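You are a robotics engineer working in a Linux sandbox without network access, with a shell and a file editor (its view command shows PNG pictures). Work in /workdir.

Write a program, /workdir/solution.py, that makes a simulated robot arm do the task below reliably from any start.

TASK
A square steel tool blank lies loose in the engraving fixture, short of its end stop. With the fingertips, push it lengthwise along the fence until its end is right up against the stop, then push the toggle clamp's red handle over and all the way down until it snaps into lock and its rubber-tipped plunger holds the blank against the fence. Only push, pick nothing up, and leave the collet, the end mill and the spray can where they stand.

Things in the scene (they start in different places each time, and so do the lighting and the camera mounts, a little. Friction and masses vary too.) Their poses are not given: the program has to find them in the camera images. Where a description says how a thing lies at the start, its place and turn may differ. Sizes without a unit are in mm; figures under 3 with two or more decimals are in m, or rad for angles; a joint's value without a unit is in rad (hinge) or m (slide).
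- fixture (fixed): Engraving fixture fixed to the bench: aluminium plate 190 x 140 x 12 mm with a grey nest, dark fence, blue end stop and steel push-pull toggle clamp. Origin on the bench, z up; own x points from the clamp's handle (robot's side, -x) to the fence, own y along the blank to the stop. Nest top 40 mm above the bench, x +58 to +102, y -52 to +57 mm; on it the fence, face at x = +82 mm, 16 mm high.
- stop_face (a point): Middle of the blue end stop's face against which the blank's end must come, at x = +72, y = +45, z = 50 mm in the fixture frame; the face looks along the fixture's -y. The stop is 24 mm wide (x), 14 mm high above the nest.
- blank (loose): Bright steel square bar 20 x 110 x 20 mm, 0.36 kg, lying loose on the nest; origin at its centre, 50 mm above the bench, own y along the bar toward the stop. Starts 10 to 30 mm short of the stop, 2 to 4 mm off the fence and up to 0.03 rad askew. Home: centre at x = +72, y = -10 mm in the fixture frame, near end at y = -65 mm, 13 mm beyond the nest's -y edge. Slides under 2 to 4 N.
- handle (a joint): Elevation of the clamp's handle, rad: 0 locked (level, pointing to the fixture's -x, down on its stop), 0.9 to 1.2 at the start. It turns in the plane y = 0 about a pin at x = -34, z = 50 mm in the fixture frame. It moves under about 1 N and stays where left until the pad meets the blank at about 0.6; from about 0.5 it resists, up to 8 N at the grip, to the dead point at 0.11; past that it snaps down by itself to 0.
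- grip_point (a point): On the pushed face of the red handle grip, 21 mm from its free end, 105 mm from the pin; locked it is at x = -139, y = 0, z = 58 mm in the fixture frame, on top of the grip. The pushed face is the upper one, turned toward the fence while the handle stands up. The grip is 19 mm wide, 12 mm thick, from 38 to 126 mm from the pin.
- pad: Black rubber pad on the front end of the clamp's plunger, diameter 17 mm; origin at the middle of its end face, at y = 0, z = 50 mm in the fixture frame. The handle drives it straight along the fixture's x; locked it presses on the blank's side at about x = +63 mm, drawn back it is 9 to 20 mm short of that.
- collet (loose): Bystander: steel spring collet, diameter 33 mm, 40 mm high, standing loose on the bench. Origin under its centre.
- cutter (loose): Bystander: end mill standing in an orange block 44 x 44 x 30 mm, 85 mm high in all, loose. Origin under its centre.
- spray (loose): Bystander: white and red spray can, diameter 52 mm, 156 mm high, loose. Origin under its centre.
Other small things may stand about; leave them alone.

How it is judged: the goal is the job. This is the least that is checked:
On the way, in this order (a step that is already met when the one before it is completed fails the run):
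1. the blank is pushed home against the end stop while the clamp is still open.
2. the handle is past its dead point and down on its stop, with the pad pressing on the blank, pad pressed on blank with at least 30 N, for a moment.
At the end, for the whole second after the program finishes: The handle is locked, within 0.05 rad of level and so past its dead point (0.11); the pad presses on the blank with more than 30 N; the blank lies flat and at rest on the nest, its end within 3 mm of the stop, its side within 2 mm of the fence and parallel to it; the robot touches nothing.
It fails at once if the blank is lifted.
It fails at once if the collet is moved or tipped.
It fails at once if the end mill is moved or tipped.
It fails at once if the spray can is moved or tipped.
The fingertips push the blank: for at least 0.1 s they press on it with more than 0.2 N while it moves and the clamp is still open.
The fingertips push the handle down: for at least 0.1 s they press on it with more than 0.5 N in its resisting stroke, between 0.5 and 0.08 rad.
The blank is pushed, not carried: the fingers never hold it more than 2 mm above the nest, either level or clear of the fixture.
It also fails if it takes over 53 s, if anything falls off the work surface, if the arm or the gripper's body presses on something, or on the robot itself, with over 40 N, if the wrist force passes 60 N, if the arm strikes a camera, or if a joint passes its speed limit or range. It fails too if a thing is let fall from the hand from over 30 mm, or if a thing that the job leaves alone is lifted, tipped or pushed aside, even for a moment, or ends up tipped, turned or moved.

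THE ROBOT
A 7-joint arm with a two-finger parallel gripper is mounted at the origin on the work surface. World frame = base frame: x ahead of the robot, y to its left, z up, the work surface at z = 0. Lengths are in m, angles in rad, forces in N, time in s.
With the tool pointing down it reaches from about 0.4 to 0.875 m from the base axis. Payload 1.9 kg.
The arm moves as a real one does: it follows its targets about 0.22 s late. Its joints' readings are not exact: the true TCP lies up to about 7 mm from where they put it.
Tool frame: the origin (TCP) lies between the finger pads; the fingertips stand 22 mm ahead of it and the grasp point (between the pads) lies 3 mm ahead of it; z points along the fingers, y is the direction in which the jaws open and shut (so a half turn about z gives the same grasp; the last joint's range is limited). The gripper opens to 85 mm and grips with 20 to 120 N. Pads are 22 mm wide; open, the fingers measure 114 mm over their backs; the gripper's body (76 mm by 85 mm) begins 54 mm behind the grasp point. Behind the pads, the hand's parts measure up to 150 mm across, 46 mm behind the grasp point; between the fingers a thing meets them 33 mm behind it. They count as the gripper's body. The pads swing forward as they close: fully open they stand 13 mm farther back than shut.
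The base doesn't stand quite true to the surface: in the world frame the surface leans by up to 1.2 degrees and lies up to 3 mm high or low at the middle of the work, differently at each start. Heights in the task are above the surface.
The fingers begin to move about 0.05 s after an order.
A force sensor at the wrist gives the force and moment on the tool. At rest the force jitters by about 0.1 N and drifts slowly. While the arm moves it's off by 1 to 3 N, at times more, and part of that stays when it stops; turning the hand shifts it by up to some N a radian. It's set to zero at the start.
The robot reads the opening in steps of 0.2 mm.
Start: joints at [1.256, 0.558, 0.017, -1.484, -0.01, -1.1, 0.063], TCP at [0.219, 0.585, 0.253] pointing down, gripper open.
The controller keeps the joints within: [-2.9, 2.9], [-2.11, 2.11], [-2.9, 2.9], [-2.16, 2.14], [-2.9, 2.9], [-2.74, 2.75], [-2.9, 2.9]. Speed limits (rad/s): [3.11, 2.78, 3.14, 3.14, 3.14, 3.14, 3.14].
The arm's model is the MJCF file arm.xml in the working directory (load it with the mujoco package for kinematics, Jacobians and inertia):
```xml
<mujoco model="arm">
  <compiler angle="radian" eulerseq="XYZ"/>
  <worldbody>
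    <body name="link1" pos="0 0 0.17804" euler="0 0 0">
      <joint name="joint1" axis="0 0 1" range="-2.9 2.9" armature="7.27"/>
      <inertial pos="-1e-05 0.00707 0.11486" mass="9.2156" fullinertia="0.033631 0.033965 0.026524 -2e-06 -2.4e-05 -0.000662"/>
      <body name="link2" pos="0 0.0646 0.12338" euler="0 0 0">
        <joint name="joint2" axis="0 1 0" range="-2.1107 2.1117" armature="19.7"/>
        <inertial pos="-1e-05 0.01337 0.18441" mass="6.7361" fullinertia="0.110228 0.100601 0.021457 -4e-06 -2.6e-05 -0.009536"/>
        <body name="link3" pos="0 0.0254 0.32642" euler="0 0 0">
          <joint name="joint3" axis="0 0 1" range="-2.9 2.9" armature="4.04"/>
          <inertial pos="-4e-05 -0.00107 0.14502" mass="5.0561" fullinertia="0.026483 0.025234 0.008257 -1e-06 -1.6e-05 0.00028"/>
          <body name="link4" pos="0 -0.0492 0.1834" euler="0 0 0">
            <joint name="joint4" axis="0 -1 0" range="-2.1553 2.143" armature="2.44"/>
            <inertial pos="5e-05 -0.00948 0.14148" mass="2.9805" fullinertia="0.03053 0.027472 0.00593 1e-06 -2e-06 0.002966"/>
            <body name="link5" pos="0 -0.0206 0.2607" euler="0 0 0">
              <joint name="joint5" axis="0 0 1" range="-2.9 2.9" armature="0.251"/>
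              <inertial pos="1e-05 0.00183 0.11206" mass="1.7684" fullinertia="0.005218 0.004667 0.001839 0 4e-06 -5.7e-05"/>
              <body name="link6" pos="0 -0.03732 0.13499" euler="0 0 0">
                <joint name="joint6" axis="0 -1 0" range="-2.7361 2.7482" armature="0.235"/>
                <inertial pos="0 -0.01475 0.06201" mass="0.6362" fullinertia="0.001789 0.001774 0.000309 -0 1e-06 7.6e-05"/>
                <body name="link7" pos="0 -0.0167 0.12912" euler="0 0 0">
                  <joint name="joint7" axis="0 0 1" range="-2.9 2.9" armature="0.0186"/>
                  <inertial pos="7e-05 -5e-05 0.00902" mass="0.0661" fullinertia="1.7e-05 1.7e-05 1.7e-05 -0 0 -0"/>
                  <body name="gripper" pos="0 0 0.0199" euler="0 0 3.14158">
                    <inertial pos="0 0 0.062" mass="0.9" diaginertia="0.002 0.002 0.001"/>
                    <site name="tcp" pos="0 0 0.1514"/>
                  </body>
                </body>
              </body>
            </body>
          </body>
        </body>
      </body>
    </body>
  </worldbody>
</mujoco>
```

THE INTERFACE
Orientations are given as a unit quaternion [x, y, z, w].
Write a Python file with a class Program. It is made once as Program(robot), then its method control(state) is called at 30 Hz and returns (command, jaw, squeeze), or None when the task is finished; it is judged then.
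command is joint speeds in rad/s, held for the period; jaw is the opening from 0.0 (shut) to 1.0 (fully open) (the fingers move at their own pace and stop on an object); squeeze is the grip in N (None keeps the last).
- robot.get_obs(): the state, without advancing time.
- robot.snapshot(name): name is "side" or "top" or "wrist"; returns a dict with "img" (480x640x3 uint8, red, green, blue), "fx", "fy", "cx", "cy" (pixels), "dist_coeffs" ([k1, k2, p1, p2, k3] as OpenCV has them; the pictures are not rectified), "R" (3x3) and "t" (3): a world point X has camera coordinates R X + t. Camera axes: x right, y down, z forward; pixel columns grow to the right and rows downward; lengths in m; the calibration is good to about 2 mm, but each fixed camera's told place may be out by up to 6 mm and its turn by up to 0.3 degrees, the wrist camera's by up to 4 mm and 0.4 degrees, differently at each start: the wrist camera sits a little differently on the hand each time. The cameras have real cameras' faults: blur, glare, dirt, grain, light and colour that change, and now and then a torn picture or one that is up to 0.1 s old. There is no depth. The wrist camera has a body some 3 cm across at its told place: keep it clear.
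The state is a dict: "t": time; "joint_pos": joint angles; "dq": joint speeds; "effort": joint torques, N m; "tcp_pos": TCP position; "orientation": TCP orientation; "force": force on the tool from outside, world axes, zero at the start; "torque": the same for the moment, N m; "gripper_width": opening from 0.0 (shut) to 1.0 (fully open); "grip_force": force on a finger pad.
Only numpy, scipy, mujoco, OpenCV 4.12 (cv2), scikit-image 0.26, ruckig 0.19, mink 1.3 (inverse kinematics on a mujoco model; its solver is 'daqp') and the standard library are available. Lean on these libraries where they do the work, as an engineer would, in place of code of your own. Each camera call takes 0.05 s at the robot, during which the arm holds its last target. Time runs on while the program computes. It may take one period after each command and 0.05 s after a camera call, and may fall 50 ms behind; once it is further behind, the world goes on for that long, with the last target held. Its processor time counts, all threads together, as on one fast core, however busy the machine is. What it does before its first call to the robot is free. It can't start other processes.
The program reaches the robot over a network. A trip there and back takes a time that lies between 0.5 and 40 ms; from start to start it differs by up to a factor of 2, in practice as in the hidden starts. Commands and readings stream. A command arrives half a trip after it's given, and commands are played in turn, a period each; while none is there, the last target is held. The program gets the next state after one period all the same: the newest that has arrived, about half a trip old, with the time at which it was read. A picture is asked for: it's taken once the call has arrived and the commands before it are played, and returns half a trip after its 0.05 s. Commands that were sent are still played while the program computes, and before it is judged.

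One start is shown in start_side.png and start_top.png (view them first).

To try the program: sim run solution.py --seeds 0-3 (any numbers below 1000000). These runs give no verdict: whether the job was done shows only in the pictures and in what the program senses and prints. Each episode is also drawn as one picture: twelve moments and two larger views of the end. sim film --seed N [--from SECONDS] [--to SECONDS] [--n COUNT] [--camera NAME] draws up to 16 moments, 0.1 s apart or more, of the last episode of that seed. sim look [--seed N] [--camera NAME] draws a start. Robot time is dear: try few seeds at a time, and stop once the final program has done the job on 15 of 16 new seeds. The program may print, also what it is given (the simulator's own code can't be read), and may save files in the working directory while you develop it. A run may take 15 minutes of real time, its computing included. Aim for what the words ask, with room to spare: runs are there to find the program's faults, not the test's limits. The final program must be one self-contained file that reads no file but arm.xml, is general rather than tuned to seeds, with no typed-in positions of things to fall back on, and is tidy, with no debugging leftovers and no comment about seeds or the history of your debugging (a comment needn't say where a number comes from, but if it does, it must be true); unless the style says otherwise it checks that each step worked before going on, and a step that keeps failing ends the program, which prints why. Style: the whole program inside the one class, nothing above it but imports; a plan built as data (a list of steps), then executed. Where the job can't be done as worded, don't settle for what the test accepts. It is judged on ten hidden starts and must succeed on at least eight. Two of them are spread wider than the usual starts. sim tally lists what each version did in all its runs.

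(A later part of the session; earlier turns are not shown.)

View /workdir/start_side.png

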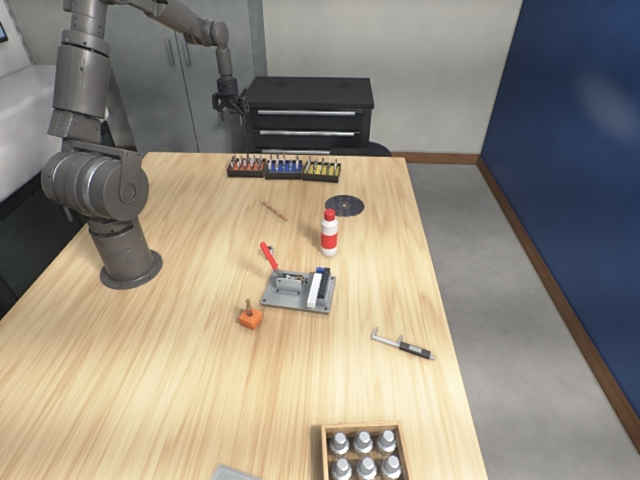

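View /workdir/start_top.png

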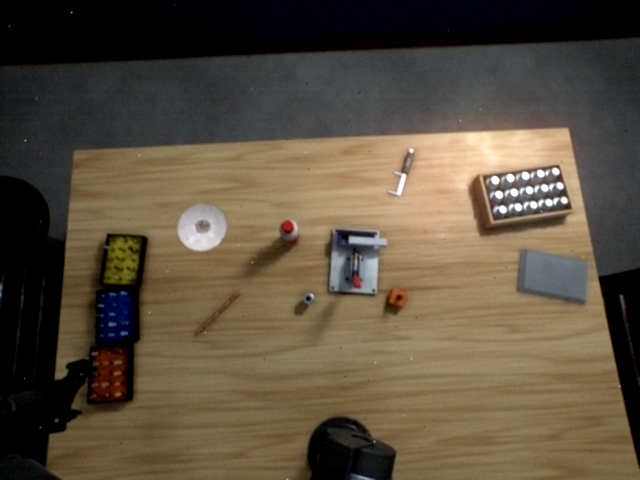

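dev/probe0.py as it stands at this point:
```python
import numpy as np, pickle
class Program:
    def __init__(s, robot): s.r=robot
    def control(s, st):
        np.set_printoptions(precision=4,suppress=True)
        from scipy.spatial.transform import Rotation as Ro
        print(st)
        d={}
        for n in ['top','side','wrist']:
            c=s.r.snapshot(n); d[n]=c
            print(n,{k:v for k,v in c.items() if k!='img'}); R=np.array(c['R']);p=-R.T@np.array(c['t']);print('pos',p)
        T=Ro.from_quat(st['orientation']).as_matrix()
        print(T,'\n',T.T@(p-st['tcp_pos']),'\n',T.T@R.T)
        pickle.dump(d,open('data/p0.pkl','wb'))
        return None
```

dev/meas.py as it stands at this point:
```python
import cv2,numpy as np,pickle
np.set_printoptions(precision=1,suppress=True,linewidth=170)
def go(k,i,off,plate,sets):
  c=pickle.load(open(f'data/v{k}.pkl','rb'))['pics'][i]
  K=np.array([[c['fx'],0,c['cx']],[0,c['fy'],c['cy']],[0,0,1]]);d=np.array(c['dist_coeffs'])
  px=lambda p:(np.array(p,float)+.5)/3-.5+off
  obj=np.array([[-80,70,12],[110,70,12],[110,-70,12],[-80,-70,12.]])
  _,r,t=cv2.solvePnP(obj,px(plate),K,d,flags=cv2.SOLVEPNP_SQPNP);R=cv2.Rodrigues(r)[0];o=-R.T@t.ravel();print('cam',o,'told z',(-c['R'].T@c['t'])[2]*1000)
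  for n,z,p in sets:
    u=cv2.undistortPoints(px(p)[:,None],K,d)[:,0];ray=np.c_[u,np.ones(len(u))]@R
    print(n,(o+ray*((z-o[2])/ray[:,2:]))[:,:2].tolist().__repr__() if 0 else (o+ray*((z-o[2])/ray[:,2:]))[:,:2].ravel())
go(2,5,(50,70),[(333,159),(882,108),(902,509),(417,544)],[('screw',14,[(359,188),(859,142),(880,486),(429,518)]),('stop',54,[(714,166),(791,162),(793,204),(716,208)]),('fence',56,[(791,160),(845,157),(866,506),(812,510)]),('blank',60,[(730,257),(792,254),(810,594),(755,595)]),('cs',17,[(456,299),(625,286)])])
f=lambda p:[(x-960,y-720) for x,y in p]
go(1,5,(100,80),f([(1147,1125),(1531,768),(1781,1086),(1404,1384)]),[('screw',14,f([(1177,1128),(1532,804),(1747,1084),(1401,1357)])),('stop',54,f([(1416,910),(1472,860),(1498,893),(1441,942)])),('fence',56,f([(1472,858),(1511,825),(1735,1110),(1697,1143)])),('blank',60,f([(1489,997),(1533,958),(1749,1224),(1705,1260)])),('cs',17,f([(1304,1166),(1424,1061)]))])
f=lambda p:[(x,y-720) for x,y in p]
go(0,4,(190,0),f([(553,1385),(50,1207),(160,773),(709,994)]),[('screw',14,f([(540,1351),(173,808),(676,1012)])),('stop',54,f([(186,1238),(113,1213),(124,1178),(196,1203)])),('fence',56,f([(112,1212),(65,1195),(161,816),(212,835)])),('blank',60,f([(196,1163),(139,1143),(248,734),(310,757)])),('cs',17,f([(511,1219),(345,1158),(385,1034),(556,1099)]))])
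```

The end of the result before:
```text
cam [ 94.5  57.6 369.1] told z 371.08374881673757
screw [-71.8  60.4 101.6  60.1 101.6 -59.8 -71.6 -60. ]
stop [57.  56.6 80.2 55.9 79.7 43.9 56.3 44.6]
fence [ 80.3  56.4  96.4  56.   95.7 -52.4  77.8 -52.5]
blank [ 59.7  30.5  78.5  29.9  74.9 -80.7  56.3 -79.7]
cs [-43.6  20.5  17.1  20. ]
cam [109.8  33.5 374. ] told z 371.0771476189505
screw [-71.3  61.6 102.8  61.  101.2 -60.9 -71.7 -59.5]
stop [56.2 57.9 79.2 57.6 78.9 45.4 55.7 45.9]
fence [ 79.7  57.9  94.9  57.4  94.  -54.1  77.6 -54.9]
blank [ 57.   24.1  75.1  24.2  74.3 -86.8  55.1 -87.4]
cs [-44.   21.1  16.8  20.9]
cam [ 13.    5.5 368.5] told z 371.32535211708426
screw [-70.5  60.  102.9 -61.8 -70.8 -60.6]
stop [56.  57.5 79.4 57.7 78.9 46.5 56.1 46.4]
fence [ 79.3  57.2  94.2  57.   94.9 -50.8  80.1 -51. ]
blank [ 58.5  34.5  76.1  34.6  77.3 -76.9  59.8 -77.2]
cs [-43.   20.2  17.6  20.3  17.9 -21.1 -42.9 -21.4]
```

```bash
cd /workdir; cat > solution.py <<'E'
import cv2
import mink
import mujoco
import numpy as np
from ruckig import InputParameter, Ruckig, Synchronization, Trajectory
from scipy.ndimage import map_coordinates
from scipy.optimize import least_squares
from scipy.spatial.transform import Rotation


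class Program:
    """Push the blank against its stop, then push the toggle clamp's handle into lock.

    The top camera finds the fixture roughly; two opposite wrist views fix its pose, the
    blank's place and the handle's angle. Both pushes use the shut fingertips, end on the
    wrist force and are checked with a new wrist view. Units: m, rad, N, s.
    A tool pose is (x, y, z, yaw) of the downward-pointing TCP.
    """

    class StepFailed(Exception):
        """A step's check did not pass."""

    DT = 1 / 30
    TIME_LIMIT = 51.0
    SQUEEZE = 60.0

    # Fixture frame. A face is the top of a part: (x0, x1, y0, y1, z).
    PLATE = (-0.0775, 0.1125, -0.070, 0.070, 0.012)
    FENCE = (0.082, 0.0975, -0.052, 0.057, 0.056)
    STOP = (0.0585, 0.082, 0.045, 0.057, 0.054)
    CLAMP = (-0.045, 0.045, -0.012, 0.012, 0.056)
    BLANK = (-0.010, 0.010, -0.055, 0.055, 0.060)  # about its own centre
    SCREWS = [(x, y, 0.014) for x in (-0.069, 0.104) for y in (-0.0605, 0.0605)]
    SCREW_RADIUS = 0.0042
    BLANK_HOME = (0.072, -0.010)
    BLANK_OFF_FENCE = 0.003
    BLANK_MAX_GAP = 0.030
    PIN = (-0.034, 0.0, 0.050)
    GRIP_SPAN = (0.038, 0.126)
    GRIP_RADIUS = 0.105
    GRIP_FACE = 0.008  # pushed face, above the line through the pin
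    GRIP_HALF_WIDTH = 0.0095
    HANDLE_MAX = 1.2

    # Hand.
    TIP_AHEAD = 0.022
    TIP_HALF_WIDTH = 0.011
    FINGER_ROW = 285  # the shut fingers show below this row of a wrist picture
    TRAVEL_HEIGHT = 0.25  # of the TCP: clears the raised handle and the spray can

    def __init__(self, robot):
        self.robot = robot

    # ------------------------------------------------------------------ vision

    def snapshot(self, name):
        shot = dict(self.robot.snapshot(name))
        shot["rows"] = self.FINGER_ROW if name == "wrist" else shot["img"].shape[0]
        return shot

    @staticmethod
    def project(shot, points):
        """Pixels (column, row) of world points."""
        cam = points @ shot["R"].T + shot["t"]
        x, y = cam[..., 0] / cam[..., 2], cam[..., 1] / cam[..., 2]
        k1, k2, p1, p2, k3 = shot["dist_coeffs"]
        r2 = np.minimum(x * x + y * y, 2.0)
        radial = 1 + r2 * (k1 + r2 * (k2 + r2 * k3))
        u = x * radial + 2 * p1 * x * y + p2 * (r2 + 2 * x * x)
        v = y * radial + 2 * p2 * x * y + p1 * (r2 + 2 * y * y)
        return np.stack([shot["fx"] * u + shot["cx"], shot["fy"] * v + shot["cy"]], -1)

    @staticmethod
    def to_world(pose, points):
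        """Fixture-frame points in the world; pose is (x, y, z, roll, pitch, yaw)."""
        return np.asarray(points) @ Rotation.from_euler("xyz", pose[3:6]).as_matrix().T + pose[:3]

    @staticmethod
    def corners(face):
        x0, x1, y0, y1, z = face
        return np.array([[x0, y0, z], [x1, y0, z], [x1, y1, z], [x0, y1, z]])

    @staticmethod
    def redness(img):
        """Near 1 on the handle, near 0 on wood, steel and the orange block."""
        r, g, b = np.moveaxis(img.astype(np.float32), -1, 0)
        return np.clip(((r - g) - 1.5 * np.maximum(g - b, 0)) / (r + 15) / 0.4, 0, 1)

    def plan_view(self, shot, centre, half_size, cell, height):
        """The picture redrawn on a level world grid (columns along x, rows along y)."""
        axes = [c + cell * np.arange(-round(h / cell), round(h / cell) + 1) for c, h in zip(centre, half_size)]
        x, y = np.meshgrid(*axes)
        pixels = self.project(shot, np.stack([x, y, np.full_like(x, height)], -1)).astype(np.float32)
        img = cv2.GaussianBlur(shot["img"][:shot["rows"]], (0, 0), 0.8)
        fill = np.median(img[::8, ::8], axis=(0, 1)).tolist()
        return cv2.remap(img, pixels, None, cv2.INTER_LINEAR, borderValue=fill).astype(np.float32), axes

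    def search_fixture(self, shot, centre, half_size, cell, yaws, count=1):
        """The best matches, as (score, pose), of the grey plate, the dark and bright parts
        and the red grip, each looked for at its own height."""
        blank = np.add(self.BLANK, np.repeat([*self.BLANK_HOME, 0], [2, 2, 1]) - [0, 0, 0.02, 0.02, 0])
        layers = [
            (0.012, lambda im: (im[..., 2] - im[..., 0]) / (im.sum(-1) + 30), [(self.PLATE, 1)]),
            (0.055, lambda im: np.log(im.sum(-1) + 30),
             [(self.CLAMP, -1), (self.FENCE, -1), (self.STOP, -1), (blank, 0.6)]),
            (0.120, self.redness, [((-0.105, -0.055, -0.010, 0.010, 0), 1)]),
        ]
        half = round(0.145 / cell)
        scores = 0
        for height, feature, faces in layers:
            view, axes = self.plan_view(shot, centre, np.add(half_size, half * cell), cell, height)
            view = feature(view)
            view[0::2, 0::2] += 0.01
            matches = []
            for yaw in yaws:
                template = np.zeros((2 * half + 1, 2 * half + 1), np.float32)
                for face, value in faces:
                    outline = self.to_world([0, 0, 0, 0, 0, yaw], self.corners(face))[:, :2] / cell + half
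                    cv2.fillConvexPoly(template, np.round(outline * 16).astype(np.int32), value, shift=4)
                matches.append(cv2.matchTemplate(view, template, cv2.TM_CCOEFF_NORMED))
            scores = scores + np.array(matches)
        found = []
        for _ in range(count):
            k, row, col = np.unravel_index(scores.argmax(), scores.shape)
            found.append((scores[k, row, col], np.array([axes[0][col + half], axes[1][row + half], 0, 0, 0, yaws[k]])))
            scores[:, max(row - half, 0):row + half, max(col - half, 0):col + half] = -np.inf
        return found
E
cat > dev/t_coarse.py <<'E'
import sys,time,pickle,cv2,numpy as np
sys.path.insert(0,'.')
from solution import Program
np.set_printoptions(precision=3,suppress=True,linewidth=170)
P=Program(None);cv2.setNumThreads(1)
c=pickle.load(open('data/p0.pkl','rb'))['top'];c['rows']=480
tiles=[]
for i in list(range(1,13,2))+list(range(14,38)):
    c['img']=cv2.imread(f'pics/look_{i}.png')[...,::-1].copy()
    t=time.time();f=P.search_fixture(c,(0.63,0),(.25,.45),.005,np.radians(np.arange(-60,61,6)),3)
    print(i,round(time.time()-t,2),np.array([a for a,b in f]),f[0][1][[0,1,5]])
    im=c['img'][...,::-1].copy();cv2.polylines(im,[P.project(c,P.to_world(f[0][1],P.corners(P.PLATE))).round().astype(np.int32)],True,(0,255,0));tiles.append(im[150:340,200:460])
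cv2.imwrite('a.png',np.vstack([np.hstack(tiles[k:k+6]) for k in range(0,30,6)]))
E
python dev/t_coarse.py
```

View /workdir/a.png

```text
1 0.09 [2.091 0.907 0.746] [0.53  0.01  0.314]
3 0.08 [1.806 0.798 0.657] [ 0.535  0.05  -0.209]
5 0.07 [1.84  0.728 0.693] [ 0.55  -0.185  0.   ]
7 0.07 [1.809 0.744 0.577] [ 0.59  -0.02  -0.419]
9 0.05 [2.169 0.944 0.567] [ 0.59  -0.01  -0.105]
11 0.05 [1.952 1.148 0.591] [ 0.6   -0.085 -0.209]
14 0.09 [1.948 1.174 0.707] [ 0.62  -0.11  -0.314]
15 0.09 [1.72  0.741 0.727] [ 0.53   0.005 -0.419]
16 0.08 [1.722 0.667 0.548] [ 0.465  0.195 -0.209]
17 0.09 [1.697 0.993 0.734] [ 0.545  0.075 -0.209]
18 0.08 [1.907 0.831 0.654] [0.545 0.05  0.209]
19 0.08 [1.452 0.764 0.628] [ 0.625 -0.02  -0.419]
20 0.08 [1.708 1.028 0.616] [ 0.555  0.    -0.314]
21 0.08 [2.121 0.978 0.748] [ 0.53  -0.135 -0.209]
22 0.08 [1.855 1.093 0.536] [ 0.62   0.045 -0.419]
23 0.08 [1.822 1.103 0.599] [ 0.585  0.    -0.314]
24 0.08 [1.772 0.916 0.733] [0.64 0.02 0.  ]
25 0.08 [1.574 1.042 0.732] [ 0.535  0.01  -0.209]
26 0.09 [1.798 0.98  0.712] [ 0.615 -0.115  0.   ]
27 0.09 [1.585 0.828 0.678] [ 0.57   0.035 -0.419]
28 0.09 [1.898 0.796 0.607] [ 0.5  -0.11  0.  ]
29 0.09 [1.838 0.973 0.821] [ 0.595 -0.09  -0.209]
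30 0.1 [2.119 0.826 0.816] [ 0.53  -0.045  0.105]
31 0.09 [1.696 0.922 0.774] [ 0.605 -0.105 -0.209]
32 0.08 [1.799 0.738 0.52 ] [ 0.495  0.12  -0.524]
33 0.1 [1.661 0.836 0.643] [ 0.58  -0.095 -0.314]
34 0.08 [1.808 0.796 0.789] [ 0.55  -0.115  0.   ]
35 0.11 [1.949 1.208 0.587] [0.63 0.03 0.  ]
36 0.09 [1.665 0.735 0.712] [ 0.565  0.025 -0.209]
37 0.1 [2.026 0.959 0.652] [ 0.545 -0.065 -0.209]
```

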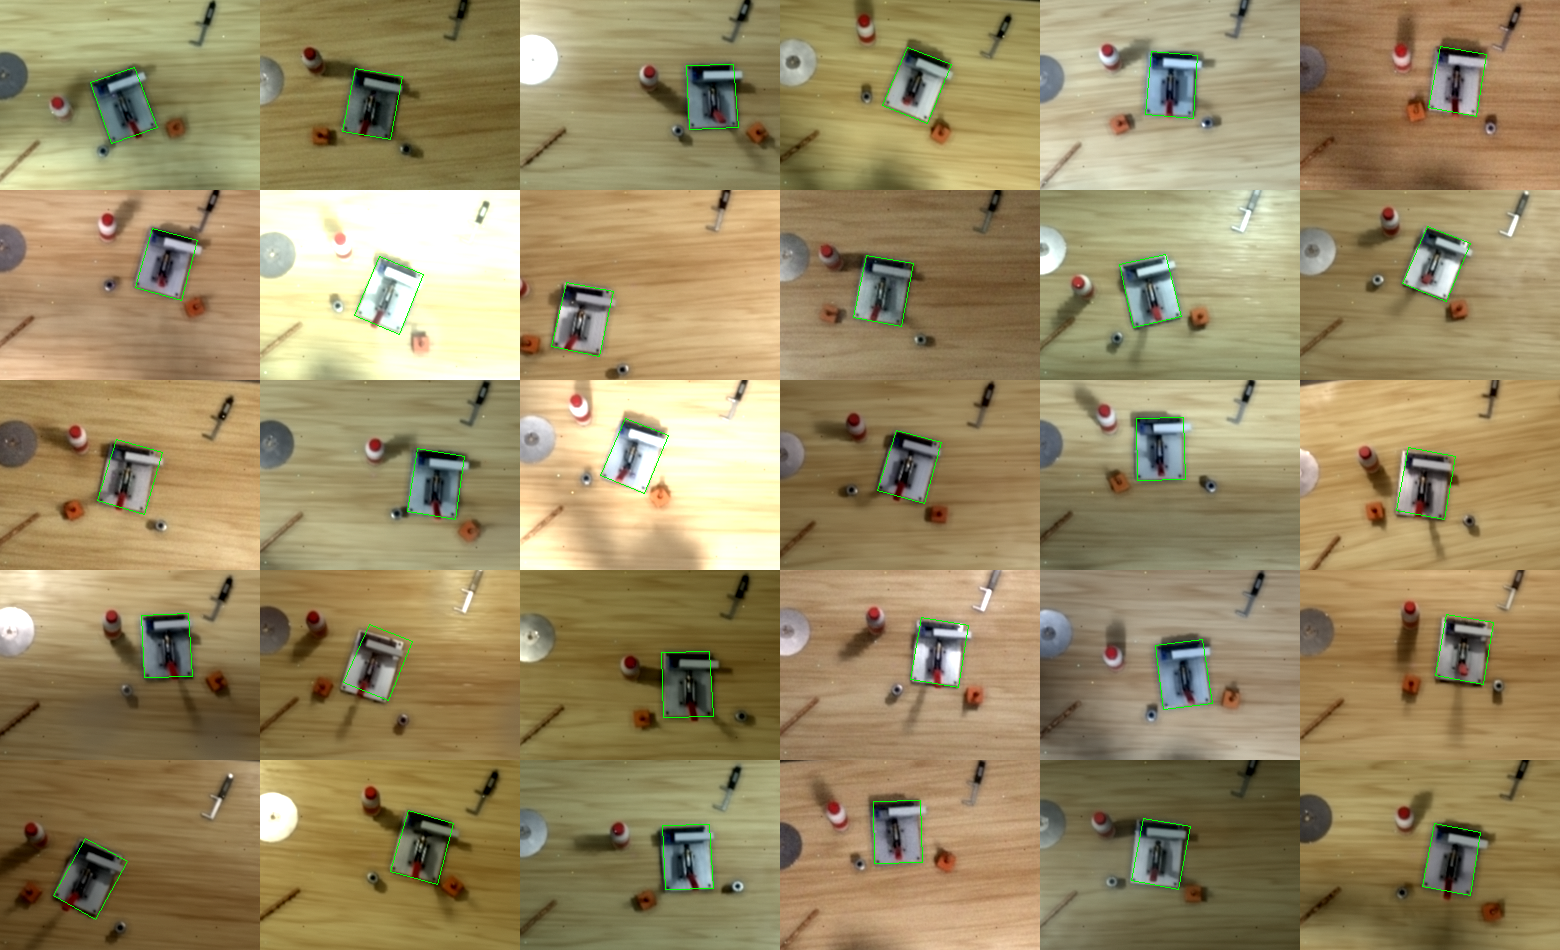

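```bash
cd /workdir; python - <<'E'
s=open('solution.py').read()
s=s.replace('''    def __init__(self, robot):
        self.robot = robot
''','''    # The scene vector: fixture pose (x, y, z, roll, pitch, yaw), blank on the nest (x, y, yaw),
    # and the wrist camera's mounting error (shift, rotation vector), with each entry's spread.
    SCENE_SPREAD = np.array([0.02, 0.02, 0.005, 0.01, 0.01, 0.1, 0.005, 0.02, 0.03] + [0.002] * 3 + [0.003] * 3)
    EDGE_OFFSETS = np.arange(-40, 40.5, 0.5)  # pixels searched across each model edge

    def __init__(self, robot):
        self.robot = robot
        model = mujoco.MjModel.from_xml_path("arm.xml")
        model.jnt_range[:] += [0.04, -0.04]
        self.target = mink.Configuration(model)
        self.tool_task = mink.FrameTask("tcp", "site", position_cost=1.0, orientation_cost=0.3)
        self.posture_task = mink.PostureTask(model, cost=[0, 0, 0.01, 0, 0, 0, 0])
        self.posture_task.set_target(np.zeros(model.nq))
        self.limits = [mink.ConfigurationLimit(model)]
        self.edges = self.build_edges()
        self.state = self.tool = self.scene = self.handle = None
        self.plan = [
            {"name": "find the fixture", "do": self.find_fixture, "check": self.measure_fixture, "tries": 3},
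            {"name": "push the blank home", "do": self.push_blank, "check": self.check_blank, "tries": 3},
            {"name": "lock the clamp", "do": self.push_handle, "check": self.check_clamp, "tries": 2},
        ]
        self.commands = self.execute()

    def control(self, state):
        self.state = state
        if state["t"] > self.TIME_LIMIT:
            print("Stopped: out of time.")
            return None
        speeds = next(self.commands, None)
        return None if speeds is None else (speeds, 0.0, self.SQUEEZE)

    def execute(self):
        """Run the plan, yielding joint speeds. A step is repeated until its check passes."""
        self.target.update(np.array(self.state["joint_pos"]))
        x_axis = Rotation.from_quat(self.state["orientation"]).apply([1, 0, 0])
        self.tool = np.array([*self.tip(), np.arctan2(x_axis[1], x_axis[0]), 0.0])
        for step in self.plan:
            for attempt in range(step["tries"]):
                try:
                    yield from step["do"](attempt)
                    yield from step["check"]()
                    break
                except self.StepFailed as fault:
                    print(f"Try {attempt + 1} to {step['name']} failed: {fault}.")
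                    yield from self.rise()
            else:
                print(f"Stopped: could not {step['name']}.")
                return
        print("Done: the blank is home and the clamp is locked.")

    def require(self, condition, fault):
        if not condition:
            raise self.StepFailed(fault)

    # ------------------------------------------------------------------- steps

    def find_fixture(self, attempt):
        """Rough pose from the top camera, or from the side camera once the arm is in the way."""
        shot = self.snapshot("side" if attempt % 2 else "top")
        score, pose = self.search_fixture(shot, (0.62, 0.0), (0.28, 0.45), 0.005, np.radians(np.arange(-66, 67, 6)))
        self.require(score > 0.9, f"nothing like the fixture in view (match {score:.2f})")
        self.scene = np.concatenate([pose, np.zeros(9)])
        yield from self.rise()

    def measure_fixture(self):
        """Fit the scene to two opposite wrist views, in which the camera's mounting error cancels."""
        first = yield from self.look(-1, 0.075)
        yaws = self.scene[5] + np.radians(np.arange(-18, 19, 3))
        score, pose = self.search_fixture(first, self.scene[:2], (0.06, 0.06), 0.003, yaws)
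        self.require(score > 0.9, f"the wrist camera does not see the fixture (match {score:.2f})")
        self.scene[:6] = pose
        self.scene = self.fit_scene([first])
        second = yield from self.look(1, 0.075)
        self.scene = self.fit_scene([first, second])
        self.handle = self.handle_angle([first, second], self.scene)
        print(f"Blank {self.gap(self.scene) * 1000:.1f} mm from the stop, handle at {self.handle:.2f} rad.")
        self.require(self.handle > 0.7, "the clamp is not open")

    def push_blank(self, attempt):
        """Come down behind the blank's overhanging end and push until the stop resists."""
        x = self.scene[6] + self.BLANK[3] * self.scene[8] / 2
        home = self.BLANK_HOME[1] + self.BLANK[2] - self.TIP_HALF_WIDTH
        start = home - max(self.gap(self.scene), self.BLANK_MAX_GAP) - 0.012

        def tool_at(y, z=self.PUSH_HEIGHT):
            return self.over_fixture([x, y, z], np.pi / 2)

        yield from self.move(tool_at(start, self.TRAVEL_HEIGHT))
        yield from self.move(tool_at(start, 0.085))
        yield from self.move(tool_at(start), speed=0.06, force_limit=10.0)
        yield from self.settle()
        near = home - 0.005
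        stroke = [(tool_at(near), 0.02), (tool_at(home + 0.015), 0.008)]
        stopped = yield from self.push(stroke, self.STOP_FORCE + 2 * attempt)
        short = home - self.in_fixture(self.tip())[1]
        yield from self.move(tool_at(home - short - 0.015), speed=0.08, force_limit=np.inf)
        yield from self.settle(0.2)
        self.require(stopped, "the fingertips met no resistance")
        self.require(abs(short) < 0.007, f"the push ended {short * 1000:.0f} mm short of the expected place")

    def check_blank(self):
        shot = yield from self.look(1, 0.02)
        scene = self.fit_scene([shot])
        self.scene[6:9] = scene[6:9]
        gap = self.gap(scene)
        print(f"Blank {gap * 1000:.1f} mm from the stop.")
        self.require(abs(gap) < 0.002, "the blank is not against the stop")

    def push_handle(self, attempt):
        """Follow the grip's arc, past the dead point, until the handle's own stop resists."""
        start = max(self.handle, self.HANDLE_MAX if attempt == 0 else 0) + 0.15
        above = self.tool_on_handle(start)
        above[2] = self.scene[2] + self.TRAVEL_HEIGHT
        yield from self.move(above)
        yield from self.move(self.tool_on_handle(start), speed=0.1, force_limit=10.0)
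        yield from self.settle()
        stroke = [(self.tool_on_handle(angle), np.interp(angle, [0.05, 0.3, 0.7], [0.01, 0.025, 0.04]))
                  for angle in np.arange(start, -0.15, -0.03)]
        stopped = yield from self.push(stroke, self.SEAT_FORCE + 6 * attempt)
        yield from self.move(self.tool + [0, 0, 0.03, 0, 0], speed=0.1, force_limit=np.inf)
        self.require(stopped, "the fingertips did not meet the handle's stop")

    def check_clamp(self):
        shot = yield from self.look(1, 0.075)
        scene = self.fit_scene([shot])
        self.handle = self.handle_angle([shot], scene)
        gap, off_fence = self.gap(scene), self.BLANK_HOME[0] - scene[6]
        print(f"Handle at {self.handle:.2f} rad, blank {gap * 1000:.1f} mm from the stop"
              f" and {off_fence * 1000:.1f} mm off the fence.")
        self.require(self.handle < self.DEAD_POINT, "the handle is not locked")
        self.require(gap < 0.003 and off_fence < 0.002, "the blank is not clamped at home")

    # ---------------------------------------------------------------- geometry

    def gap(self, scene):
        """Distance from the blank's end to the stop."""
        return self.BLANK_HOME[1] - scene[7]

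    def tip(self):
        """Measured middle of the shut fingertips."""
        return self.state["tcp_pos"] + Rotation.from_quat(self.state["orientation"]).apply([0, 0, self.TIP_AHEAD])

    def in_fixture(self, point):
        return Rotation.from_euler("xyz", self.scene[3:6]).inv().apply(point - self.scene[:3])

    def over_fixture(self, point, yaw, lean=0.0):
        """Tool pose from a fingertip place and a yaw given in the fixture frame."""
        return np.array([*self.to_world(self.scene, point), self.scene[5] + yaw, lean])

    def on_handle(self, angle, along, across, above):
        """Fixture-frame point from distances along the handle, across it and above its axis."""
        c, s = np.cos(angle), np.sin(angle)
        return np.add(self.PIN, [above * s - along * c, across, above * c + along * s])

    def tool_on_handle(self, angle):
        """Tool pose at which the fingertips' lower edge touches the grip's pushed face."""
        above = self.GRIP_FACE + self.TIP_HALF_WIDTH * abs(np.sin(angle - self.HANDLE_LEAN))
        return self.over_fixture(self.on_handle(angle, self.GRIP_RADIUS, 0.0, above), 0.0, self.HANDLE_LEAN)

    # ------------------------------------------------------------------ motion

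    def track(self, tool):
        """Joint speeds that bring the arm's target to a tool pose within one period."""
        turn = Rotation.from_euler("ZYX", [tool[3], tool[4], np.pi])
        tcp = tool[:3] - turn.apply([0, 0, self.TIP_AHEAD])
        self.tool_task.set_target(mink.SE3.from_rotation_and_translation(mink.SO3.from_matrix(turn.as_matrix()), tcp))
        before = self.target.q
        for _ in range(2):
            speeds = mink.solve_ik(self.target, [self.tool_task, self.posture_task], self.DT, "daqp",
                                   damping=1e-5, limits=self.limits)
            self.target.integrate_inplace(speeds, self.DT)
        speeds = np.clip((self.target.q - before) / self.DT, -self.JOINT_SPEED, self.JOINT_SPEED)
        self.target.update(before + speeds * self.DT)
        self.tool = np.array(tool)
        return speeds

    def move(self, goal, speed=0.3, force_limit=25.0):
        """Straight, jerk-limited move that backs off and fails on an unexpected contact."""
        request = InputParameter(5)
        request.current_position, request.target_position = list(self.tool), list(goal)
        request.max_velocity = [speed] * 3 + [1.8, 0.6]
        request.max_acceleration = [0.8] * 3 + [4.0, 1.5]
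        request.max_jerk = [6.0] * 3 + [25.0, 10.0]
        request.synchronization = Synchronization.Phase
        path = Trajectory(5)
        Ruckig(5).calculate(request, path)
        tare = np.array(self.state["force"])
        for t in np.arange(self.DT, path.duration + self.DT, self.DT):
            if np.linalg.norm(self.state["force"] - tare) > force_limit:
                back = path.at_time(max(t - 0.6, 0.0))[0]
                yield from self.move(back, force_limit=np.inf)
                raise self.StepFailed("the hand touched something on its way")
            yield self.track(np.array(path.at_time(min(t, path.duration))[0]))

    def push(self, stroke, force_limit):
        """Follow (tool pose, speed) waypoints; True as soon as the force along them passes the limit."""
        tare = np.array(self.state["force"])
        poses = np.array([self.tool] + [pose for pose, _ in stroke])
        lengths = np.linalg.norm(np.diff(poses[:, :3], axis=0), axis=1)
        times = np.cumsum([0.0, *(lengths / [speed for _, speed in stroke])])
        for t in np.arange(self.DT, times[-1] + 0.5, self.DT):
            if np.linalg.norm(self.state["force"] - tare) > force_limit:
                return True
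            yield self.track(np.array([np.interp(t, times, column) for column in poses.T]))
        return False

    def settle(self, duration=0.5):
        for _ in range(round(duration / self.DT)):
            yield np.zeros(7)

    def rise(self):
        """Go straight up to the travel height, unless already there."""
        if self.tool[2] < self.TRAVEL_HEIGHT - 0.02:
            yield from self.move([*self.tool[:2], self.TRAVEL_HEIGHT, *self.tool[3:]], force_limit=np.inf)

    def look(self, side, offset):
        """A wrist picture with the camera over the nest, `offset` toward the fixture's +y or -y `side`."""
        yield from self.rise()
        place = [0.06, side * (offset - self.CAMERA_AHEAD), self.TRAVEL_HEIGHT]
        yield from self.move(self.over_fixture(place, side * np.pi / 2))
        yield from self.settle(0.7)
        return self.snapshot("wrist")
''')
s=s.replace('''        shot = dict(self.robot.snapshot(name))
''','''        """The median of three pictures, which removes a torn one and some of the grain."""
        shots = [self.robot.snapshot(name) for _ in range(3)]
        a, b, c = (shot["img"] for shot in shots)
        shot = dict(shots[-1], img=np.maximum(np.minimum(a, b), np.minimum(np.maximum(a, b), c)))
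''')
s=s.replace('''    TRAVEL_HEIGHT = 0.25  # of the TCP: clears the raised handle and the spray can
''','''    CAMERA_AHEAD = 0.085  # of the tool's axis, along the tool's x
    TRAVEL_HEIGHT = 0.23  # of the fingertips: clears the raised handle and the spray can
    PUSH_HEIGHT = 0.042
    HANDLE_LEAN = 0.35  # keeps the low end of the handle's stroke within the arm's reach
    STOP_FORCE = 9.0  # well above the blank's sliding friction
    SEAT_FORCE = 16.0  # well above the handle's resistance
    JOINT_SPEED = 2.4
''')
s=s.replace("    HANDLE_MAX = 1.2\n","    GRIP_THICKNESS = 0.012\n    HANDLE_MAX = 1.2\n    DEAD_POINT = 0.11\n")
s=s.replace("A tool pose is (x, y, z, yaw) of the downward-pointing TCP.","A tool pose is the fingertips' (x, y, z), the hand's yaw and its lean from pointing down.")
s=s.replace('''yaws, count=1):
        """The best matches, as''','''yaws):
        """The best match, as''')
i=s.index("        found = []")
s=s[:i]+'''        k, row, col = np.unravel_index(scores.argmax(), scores.shape)
        return scores.max(), np.array([axes[0][col + half], axes[1][row + half], 0, 0, 0, yaws[k]])

    def build_edges(self):
        """Points on the model's outlines: place, outward normal, whether on the blank, depth of
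        the side face below, and whether the inside is brighter (1), darker (-1) or either (0)."""
        rows = []
        outlines = [  # face, depth, and per side (-y, +x, +y, -x) the polarity, or None to skip it
            (self.PLATE, 0.012, (0, 0, 0, 0)),
            (self.FENCE, 0.016, (0, None, 0, None)),
            (self.STOP, 0.014, (None, None, 0, 0)),
            (self.BLANK, 0.020, (0, 1, 1, 0)),
        ]
        for face, depth, polarities in outlines:
            corners = self.corners(face)
            for a, b, polarity in zip(corners, np.roll(corners, -1, axis=0), polarities):
                if polarity is None:
                    continue
                length = np.linalg.norm(b - a)
                along = (b - a) / length
                for distance in np.linspace(0.003, length - 0.003, round(8 + length / 0.012)):
                    point = a + along * distance
                    under_blank = face is self.PLATE and point[1] < -0.069 and 0.05 < point[0] < 0.095
                    if not under_blank:
                        rows.append([*point, along[1], -along[0], 0, face is self.BLANK, depth, polarity])
        for screw in self.SCREWS:
            for angle in np.arange(10) * np.pi / 5:
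                normal = np.array([np.cos(angle), np.sin(angle), 0])
                rows.append([*(screw + self.SCREW_RADIUS * normal), *normal, False, 0, -1])
        rows = np.array(rows)
        return {"point": rows[:, :3], "normal": rows[:, 3:6], "blank": rows[:, 6] > 0,
                "depth": rows[:, 7], "polarity": rows[:, 8]}

    def scene_pixels(self, shot, scene, points, on_blank=None):
        """Wrist-picture pixels of fixture-frame points, or blank-frame ones where `on_blank`."""
        if on_blank is not None:
            points = np.where(on_blank[:, None], self.to_world([*scene[6:8], 0, 0, 0, scene[8]], points), points)
        turn = Rotation.from_rotvec(scene[12:15]).as_matrix()
        camera = dict(shot, R=turn @ shot["R"], t=turn @ shot["t"] + scene[9:12])
        return self.project(camera, self.to_world(scene, points))

    def edge_evidence(self, shots, scene):
        """For each visible outline point: the edge strength at every offset across it, how the
        offset changes with the scene vector, and whether the point is on the blank."""
        point, normal, blank = self.edges["point"], self.edges["normal"], self.edges["blank"]
        strengths, jacobians, on_blank = [], [], []
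        for shot in shots:
            pixel = self.scene_pixels(shot, scene, point, blank)
            tangent = self.scene_pixels(shot, scene, point + 1e-3 * np.cross([0, 0, 1], normal), blank) - pixel
            tangent /= np.linalg.norm(tangent, axis=1, keepdims=True)
            across = tangent @ [[0, 1], [-1, 0]]
            foot = self.scene_pixels(shot, scene, point - np.outer(self.edges["depth"], [0, 0, 1]), blank)
            clean = ((foot - pixel) * across).sum(1) < 1.0  # no side face shows beside the edge
            seen = clean & (pixel > 3).all(1) & (pixel < [shot["img"].shape[1] - 3, shot["rows"]]).all(1)

            img = cv2.GaussianBlur(shot["img"].astype(np.float32), (0, 0), 0.6)
            line = pixel[:, None] + self.EDGE_OFFSETS[:, None] * across[:, None]
            colours = sum(cv2.remap(img, (line + shift * tangent[:, None]).astype(np.float32), None,
                                    cv2.INTER_LINEAR, borderMode=cv2.BORDER_REPLICATE) for shift in (-1, 0, 1)) / 3
            slope = np.gradient(colours, self.EDGE_OFFSETS, axis=1)
            brightening = slope.mean(-1)
            strength = np.abs(brightening) + 2 * np.linalg.norm(slope - brightening[..., None], axis=-1)
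            strength[brightening * self.edges["polarity"][:, None] > 0] = 0
            strength /= strength + 0.1 * np.median(img[:shot["rows"]:8, ::8]) + 2

            steps = [self.scene_pixels(shot, scene + step, point, blank) - pixel for step in 1e-5 * np.eye(len(scene))]
            strengths.append(strength[seen])
            jacobians.append(np.einsum("kni,ni->nk", steps, across)[seen] / 1e-5)
            on_blank.append(blank[seen])
        return np.vstack(strengths), np.vstack(jacobians), np.concatenate(on_blank)

    def vote(self, shots, scene, for_blank, grids):
        """Shift some scene entries, {index: candidate shifts}, to where the outline meets most edges."""
        strength, jacobian, on_blank = self.edge_evidence(shots, scene)
        strength, jacobian = strength[on_blank == for_blank], jacobian[on_blank == for_blank]
        self.require(len(strength) > 10, "the fixture is out of the picture")
        shifts = np.stack(np.meshgrid(*grids.values()), -1).reshape(-1, len(grids))
        columns = np.rint(2 * (shifts @ jacobian[:, list(grids)].T - self.EDGE_OFFSETS[0])).astype(int)
        votes = strength[np.arange(len(strength)), columns.clip(0, len(self.EDGE_OFFSETS) - 1)].sum(1)
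        scene = scene.copy()
        scene[list(grids)] += shifts[votes.argmax()]
        return scene

    def fit_scene(self, shots):
        """The scene vector that best lays the model's outlines on the wrist pictures' edges."""
        scene = self.scene.copy()
        scene[6:9] = [self.BLANK_HOME[0] - self.BLANK_OFF_FENCE, self.BLANK_HOME[1] - self.BLANK_MAX_GAP / 2, 0]
        level = np.linspace(-0.012, 0.012, 21)
        scene = self.vote(shots[:1], scene, False, {0: level, 1: level, 2: [-0.006, 0, 0.006], 5: np.linspace(-0.1, 0.1, 15)})
        if len(shots) > 1:
            scene = self.align_views(shots, scene)
        for reach in (3.0, 2.0):
            scene = self.refine(shots, scene, reach, with_blank=False)[0]
        scene = self.vote(shots, scene, True, {6: np.linspace(-0.005, 0.005, 13), 7: np.linspace(-0.024, 0.02, 67),
                                               8: np.linspace(-0.048, 0.048, 9)})
        for reach in (2.0, 1.5):
            scene, support = self.refine(shots, scene, reach, with_blank=True)
        self.require(support > 0.6, f"the fixture's model fits only {support:.0%} of its outline")
        return scene

    def align_views(self, shots, scene):
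        """Share out the shift between two opposite views: half is the fixture's, half the camera's."""
        level = np.linspace(-0.018, 0.018, 37)
        other = self.vote(shots[1:], scene, False, {0: level, 1: level, 5: np.linspace(-0.024, 0.024, 5)})
        half = (other - scene) / 2
        scene = scene + half
        scene[9:12] -= shots[0]["R"] @ half[:3]
        return scene

    def refine(self, shots, scene, reach, with_blank):
        """One robust least-squares step toward the edges within `reach` pixels of the outline.
        Also returns the share of outline points that then lie on an edge."""
        strength, jacobian, on_blank = self.edge_evidence(shots, scene)
        near = np.abs(self.EDGE_OFFSETS) <= reach + 0.5
        used = with_blank | ~on_blank
        strength, jacobian, rows = strength[used][:, near], jacobian[used], np.arange(used.sum())
        peak = strength[:, 1:-1].argmax(1) + 1
        left, top, right = (strength[rows, peak + k] for k in (-1, 0, 1))
        offset = self.EDGE_OFFSETS[near][peak] + 0.25 * (right - left) / (2 * top - left - right + 1e-6)
        good = (top >= np.maximum(left, right)) & (top > 0.2)
        expected = scene.copy()
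        expected[[2, 3, 4, *range(9, 15)]] = 0
        matrix = np.vstack([jacobian[good] * self.SCENE_SPREAD, np.eye(len(scene))])
        wanted = np.concatenate([offset[good], (expected - scene) / self.SCENE_SPREAD])
        fit = least_squares(lambda x: matrix @ x - wanted, np.zeros(len(scene)), lambda x: matrix.copy(),
                            loss="soft_l1", f_scale=0.5, ftol=1e-4)
        return scene + fit.x * self.SCENE_SPREAD, (np.abs(fit.fun[:good.sum()]) < 1.0).sum() / len(good)

    def handle_angle(self, shots, scene):
        """The elevation at which the grip's silhouette covers the most red."""
        angles = np.arange(-0.1, 1.45, 0.02)
        box = [(along, across, above) for along in self.GRIP_SPAN
               for across in (-self.GRIP_HALF_WIDTH, self.GRIP_HALF_WIDTH)
               for above in (self.GRIP_FACE, self.GRIP_FACE - self.GRIP_THICKNESS)]
        covered, area = np.zeros(len(angles)), np.zeros(len(angles))
        for shot in shots:
            red = self.redness(shot["img"])
            for k, angle in enumerate(angles):
                pixels = self.scene_pixels(shot, scene, np.array([self.on_handle(angle, *corner) for corner in box]))
                mask = np.zeros(red.shape, np.uint8)
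                cv2.fillConvexPoly(mask, cv2.convexHull(np.round(pixels * 16).astype(np.int32)), 1, shift=4)
                inside = red[mask > 0]
                covered[k] += inside.sum()
                area[k] += inside.size
        best = (covered - 0.4 * area).argmax()
        self.require(covered[best] > 0.4 * area[best], "the red grip is not where the handle can be")
        return angles[best]
'''
s=s.replace("from scipy.ndimage import map_coordinates\n","")
open('solution.py','w').write(s)
E
cat > dev/viz.py <<'E'
import cv2,numpy as np
def draw(P,c,scene,th=None,S=3,W=130):
    px=P.scene_pixels(c,scene,P.edges['point'],P.edges['blank'])
    im=cv2.resize(c['img'][...,::-1],None,fx=S,fy=S,interpolation=cv2.INTER_CUBIC)
    for p in px: cv2.circle(im,tuple(((p+.5)*S-.5).round().astype(int).tolist()),1,(0,200,0),-1)
    m=px.mean(0)
    if th is not None:
        b=[(a,y,h) for a in P.GRIP_SPAN for y in (-.0095,.0095) for h in (.008,-.004)]
        q=P.scene_pixels(c,scene,np.array([P.on_handle(th,*x) for x in b]));m=(np.vstack([px,q]).max(0)+np.vstack([px,q]).min(0))/2
        cv2.polylines(im,[cv2.convexHull(((q+.5)*S).astype(np.int32))],True,(255,255,0))
    return cv2.getRectSubPix(im,(640,600) if S==3 and th is None else (960,600),tuple((m*S).tolist()))
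E
cat > dev/t_fine.py <<'E'
import sys,time,pickle,cv2,numpy as np
sys.path.insert(0,'.');sys.path.insert(0,'dev')
from solution import Program
from viz import draw
np.set_printoptions(precision=1,suppress=True,linewidth=170)
P=Program(None);cv2.setNumThreads(1);rows=[]
for k in range(3):
    D=pickle.load(open(f'data/v{k}.pkl','rb'))['pics']
    for c in D:c['rows']=285 if c['name']=='wrist' else 480
    for c in D[1::-1]:
        sc,pose=P.search_fixture(c,(0.62, 0.0), (0.28, 0.45), 0.005, np.radians(np.arange(-66, 67, 6)));print(c['name'],sc,pose*1000)
    sc,pose=P.search_fixture(D[4],pose[:2],(.06,.06),.003,pose[5]+np.radians(np.arange(-18,19,3)));print(sc,pose*1000)
    P.scene=np.r_[pose,np.zeros(9)];t=time.time()
    P.scene=P.fit_scene([D[4]]);print(P.scene*1000,time.time()-t);t=time.time()
    P.scene=P.fit_scene(D[4:6]);print(P.scene*1000,time.time()-t,P.refine(D[4:6],P.scene,1.5,True)[1])
    t=time.time();th=P.handle_angle(D[4:6],P.scene);print(th,time.time()-t)
    rows.append(np.hstack([draw(P,c,P.scene,th) for c in D[4:6]]))
cv2.imwrite('a.png',np.vstack(rows))
E
python dev/t_fine.py
```

View /workdir/a.png

```text
side 1.3128079 [ 615.   -80.     0.     0.     0.  -418.9]
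top 2.1381943 [ 620.   -85.     0.     0.     0.  -418.9]
1.566324 [ 623.   -79.     0.     0.     0.  -366.5]
[ 624.   -76.5    3.4   22.6  -13.4 -343.6   69.4  -21.6   13.9    0.     0.1   -0.3   -0.3   -0.5   -0.2] 22.662137508392334
[ 625.   -78.3    3.3   19.1   -7.8 -342.9   69.1  -21.8   11.8    1.7    1.5   -0.1   -1.4   -2.5   -0.6] 32.15983247756958 0.8697478991596639
0.9600000000000003 0.16670823097229004
side 1.4008522 [  575.     15.      0.      0.      0.  -1151.9]
top 2.1030252 [530.   30.    0.    0.    0.  314.2]
1.5440261 [542.    9.    0.    0.    0.  157.1]
[541.4  20.5   0.4   6.1   3.9 311.2  67.9 -31.5  -7.5   0.    0.   -0.1  -0.3   0.4   0.1] 12.833871603012085
[538.9  19.    0.3   2.   -3.9 310.7  68.6 -31.6  -7.3  -2.   -0.2  -0.1  -4.7  -0.4   0.1] 0.347548246383667 0.9867109634551495
0.9600000000000003 0.0696108341217041
side 1.2444035 [ 535.    45.     0.     0.     0.  -523.6]
top 1.8814216 [ 540.    55.     0.     0.     0.  -314.2]
1.1679399 [ 528.    46.     0.     0.     0.  -314.2]
[ 536.5   61.3   -1.     4.6   -2.9 -291.9   69.   -25.5  -28.8    0.    -0.     0.1   -0.2   -0.3   -0.1] 0.5719692707061768
[ 539.4   59.2   -0.8   26.5  -15.8 -295.2   69.2  -25.2  -28.9   -0.5    2.4    0.5    0.1    7.5    0.7] 0.9391608238220215 0.9559322033898305
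1.02 0.09112429618835449
```

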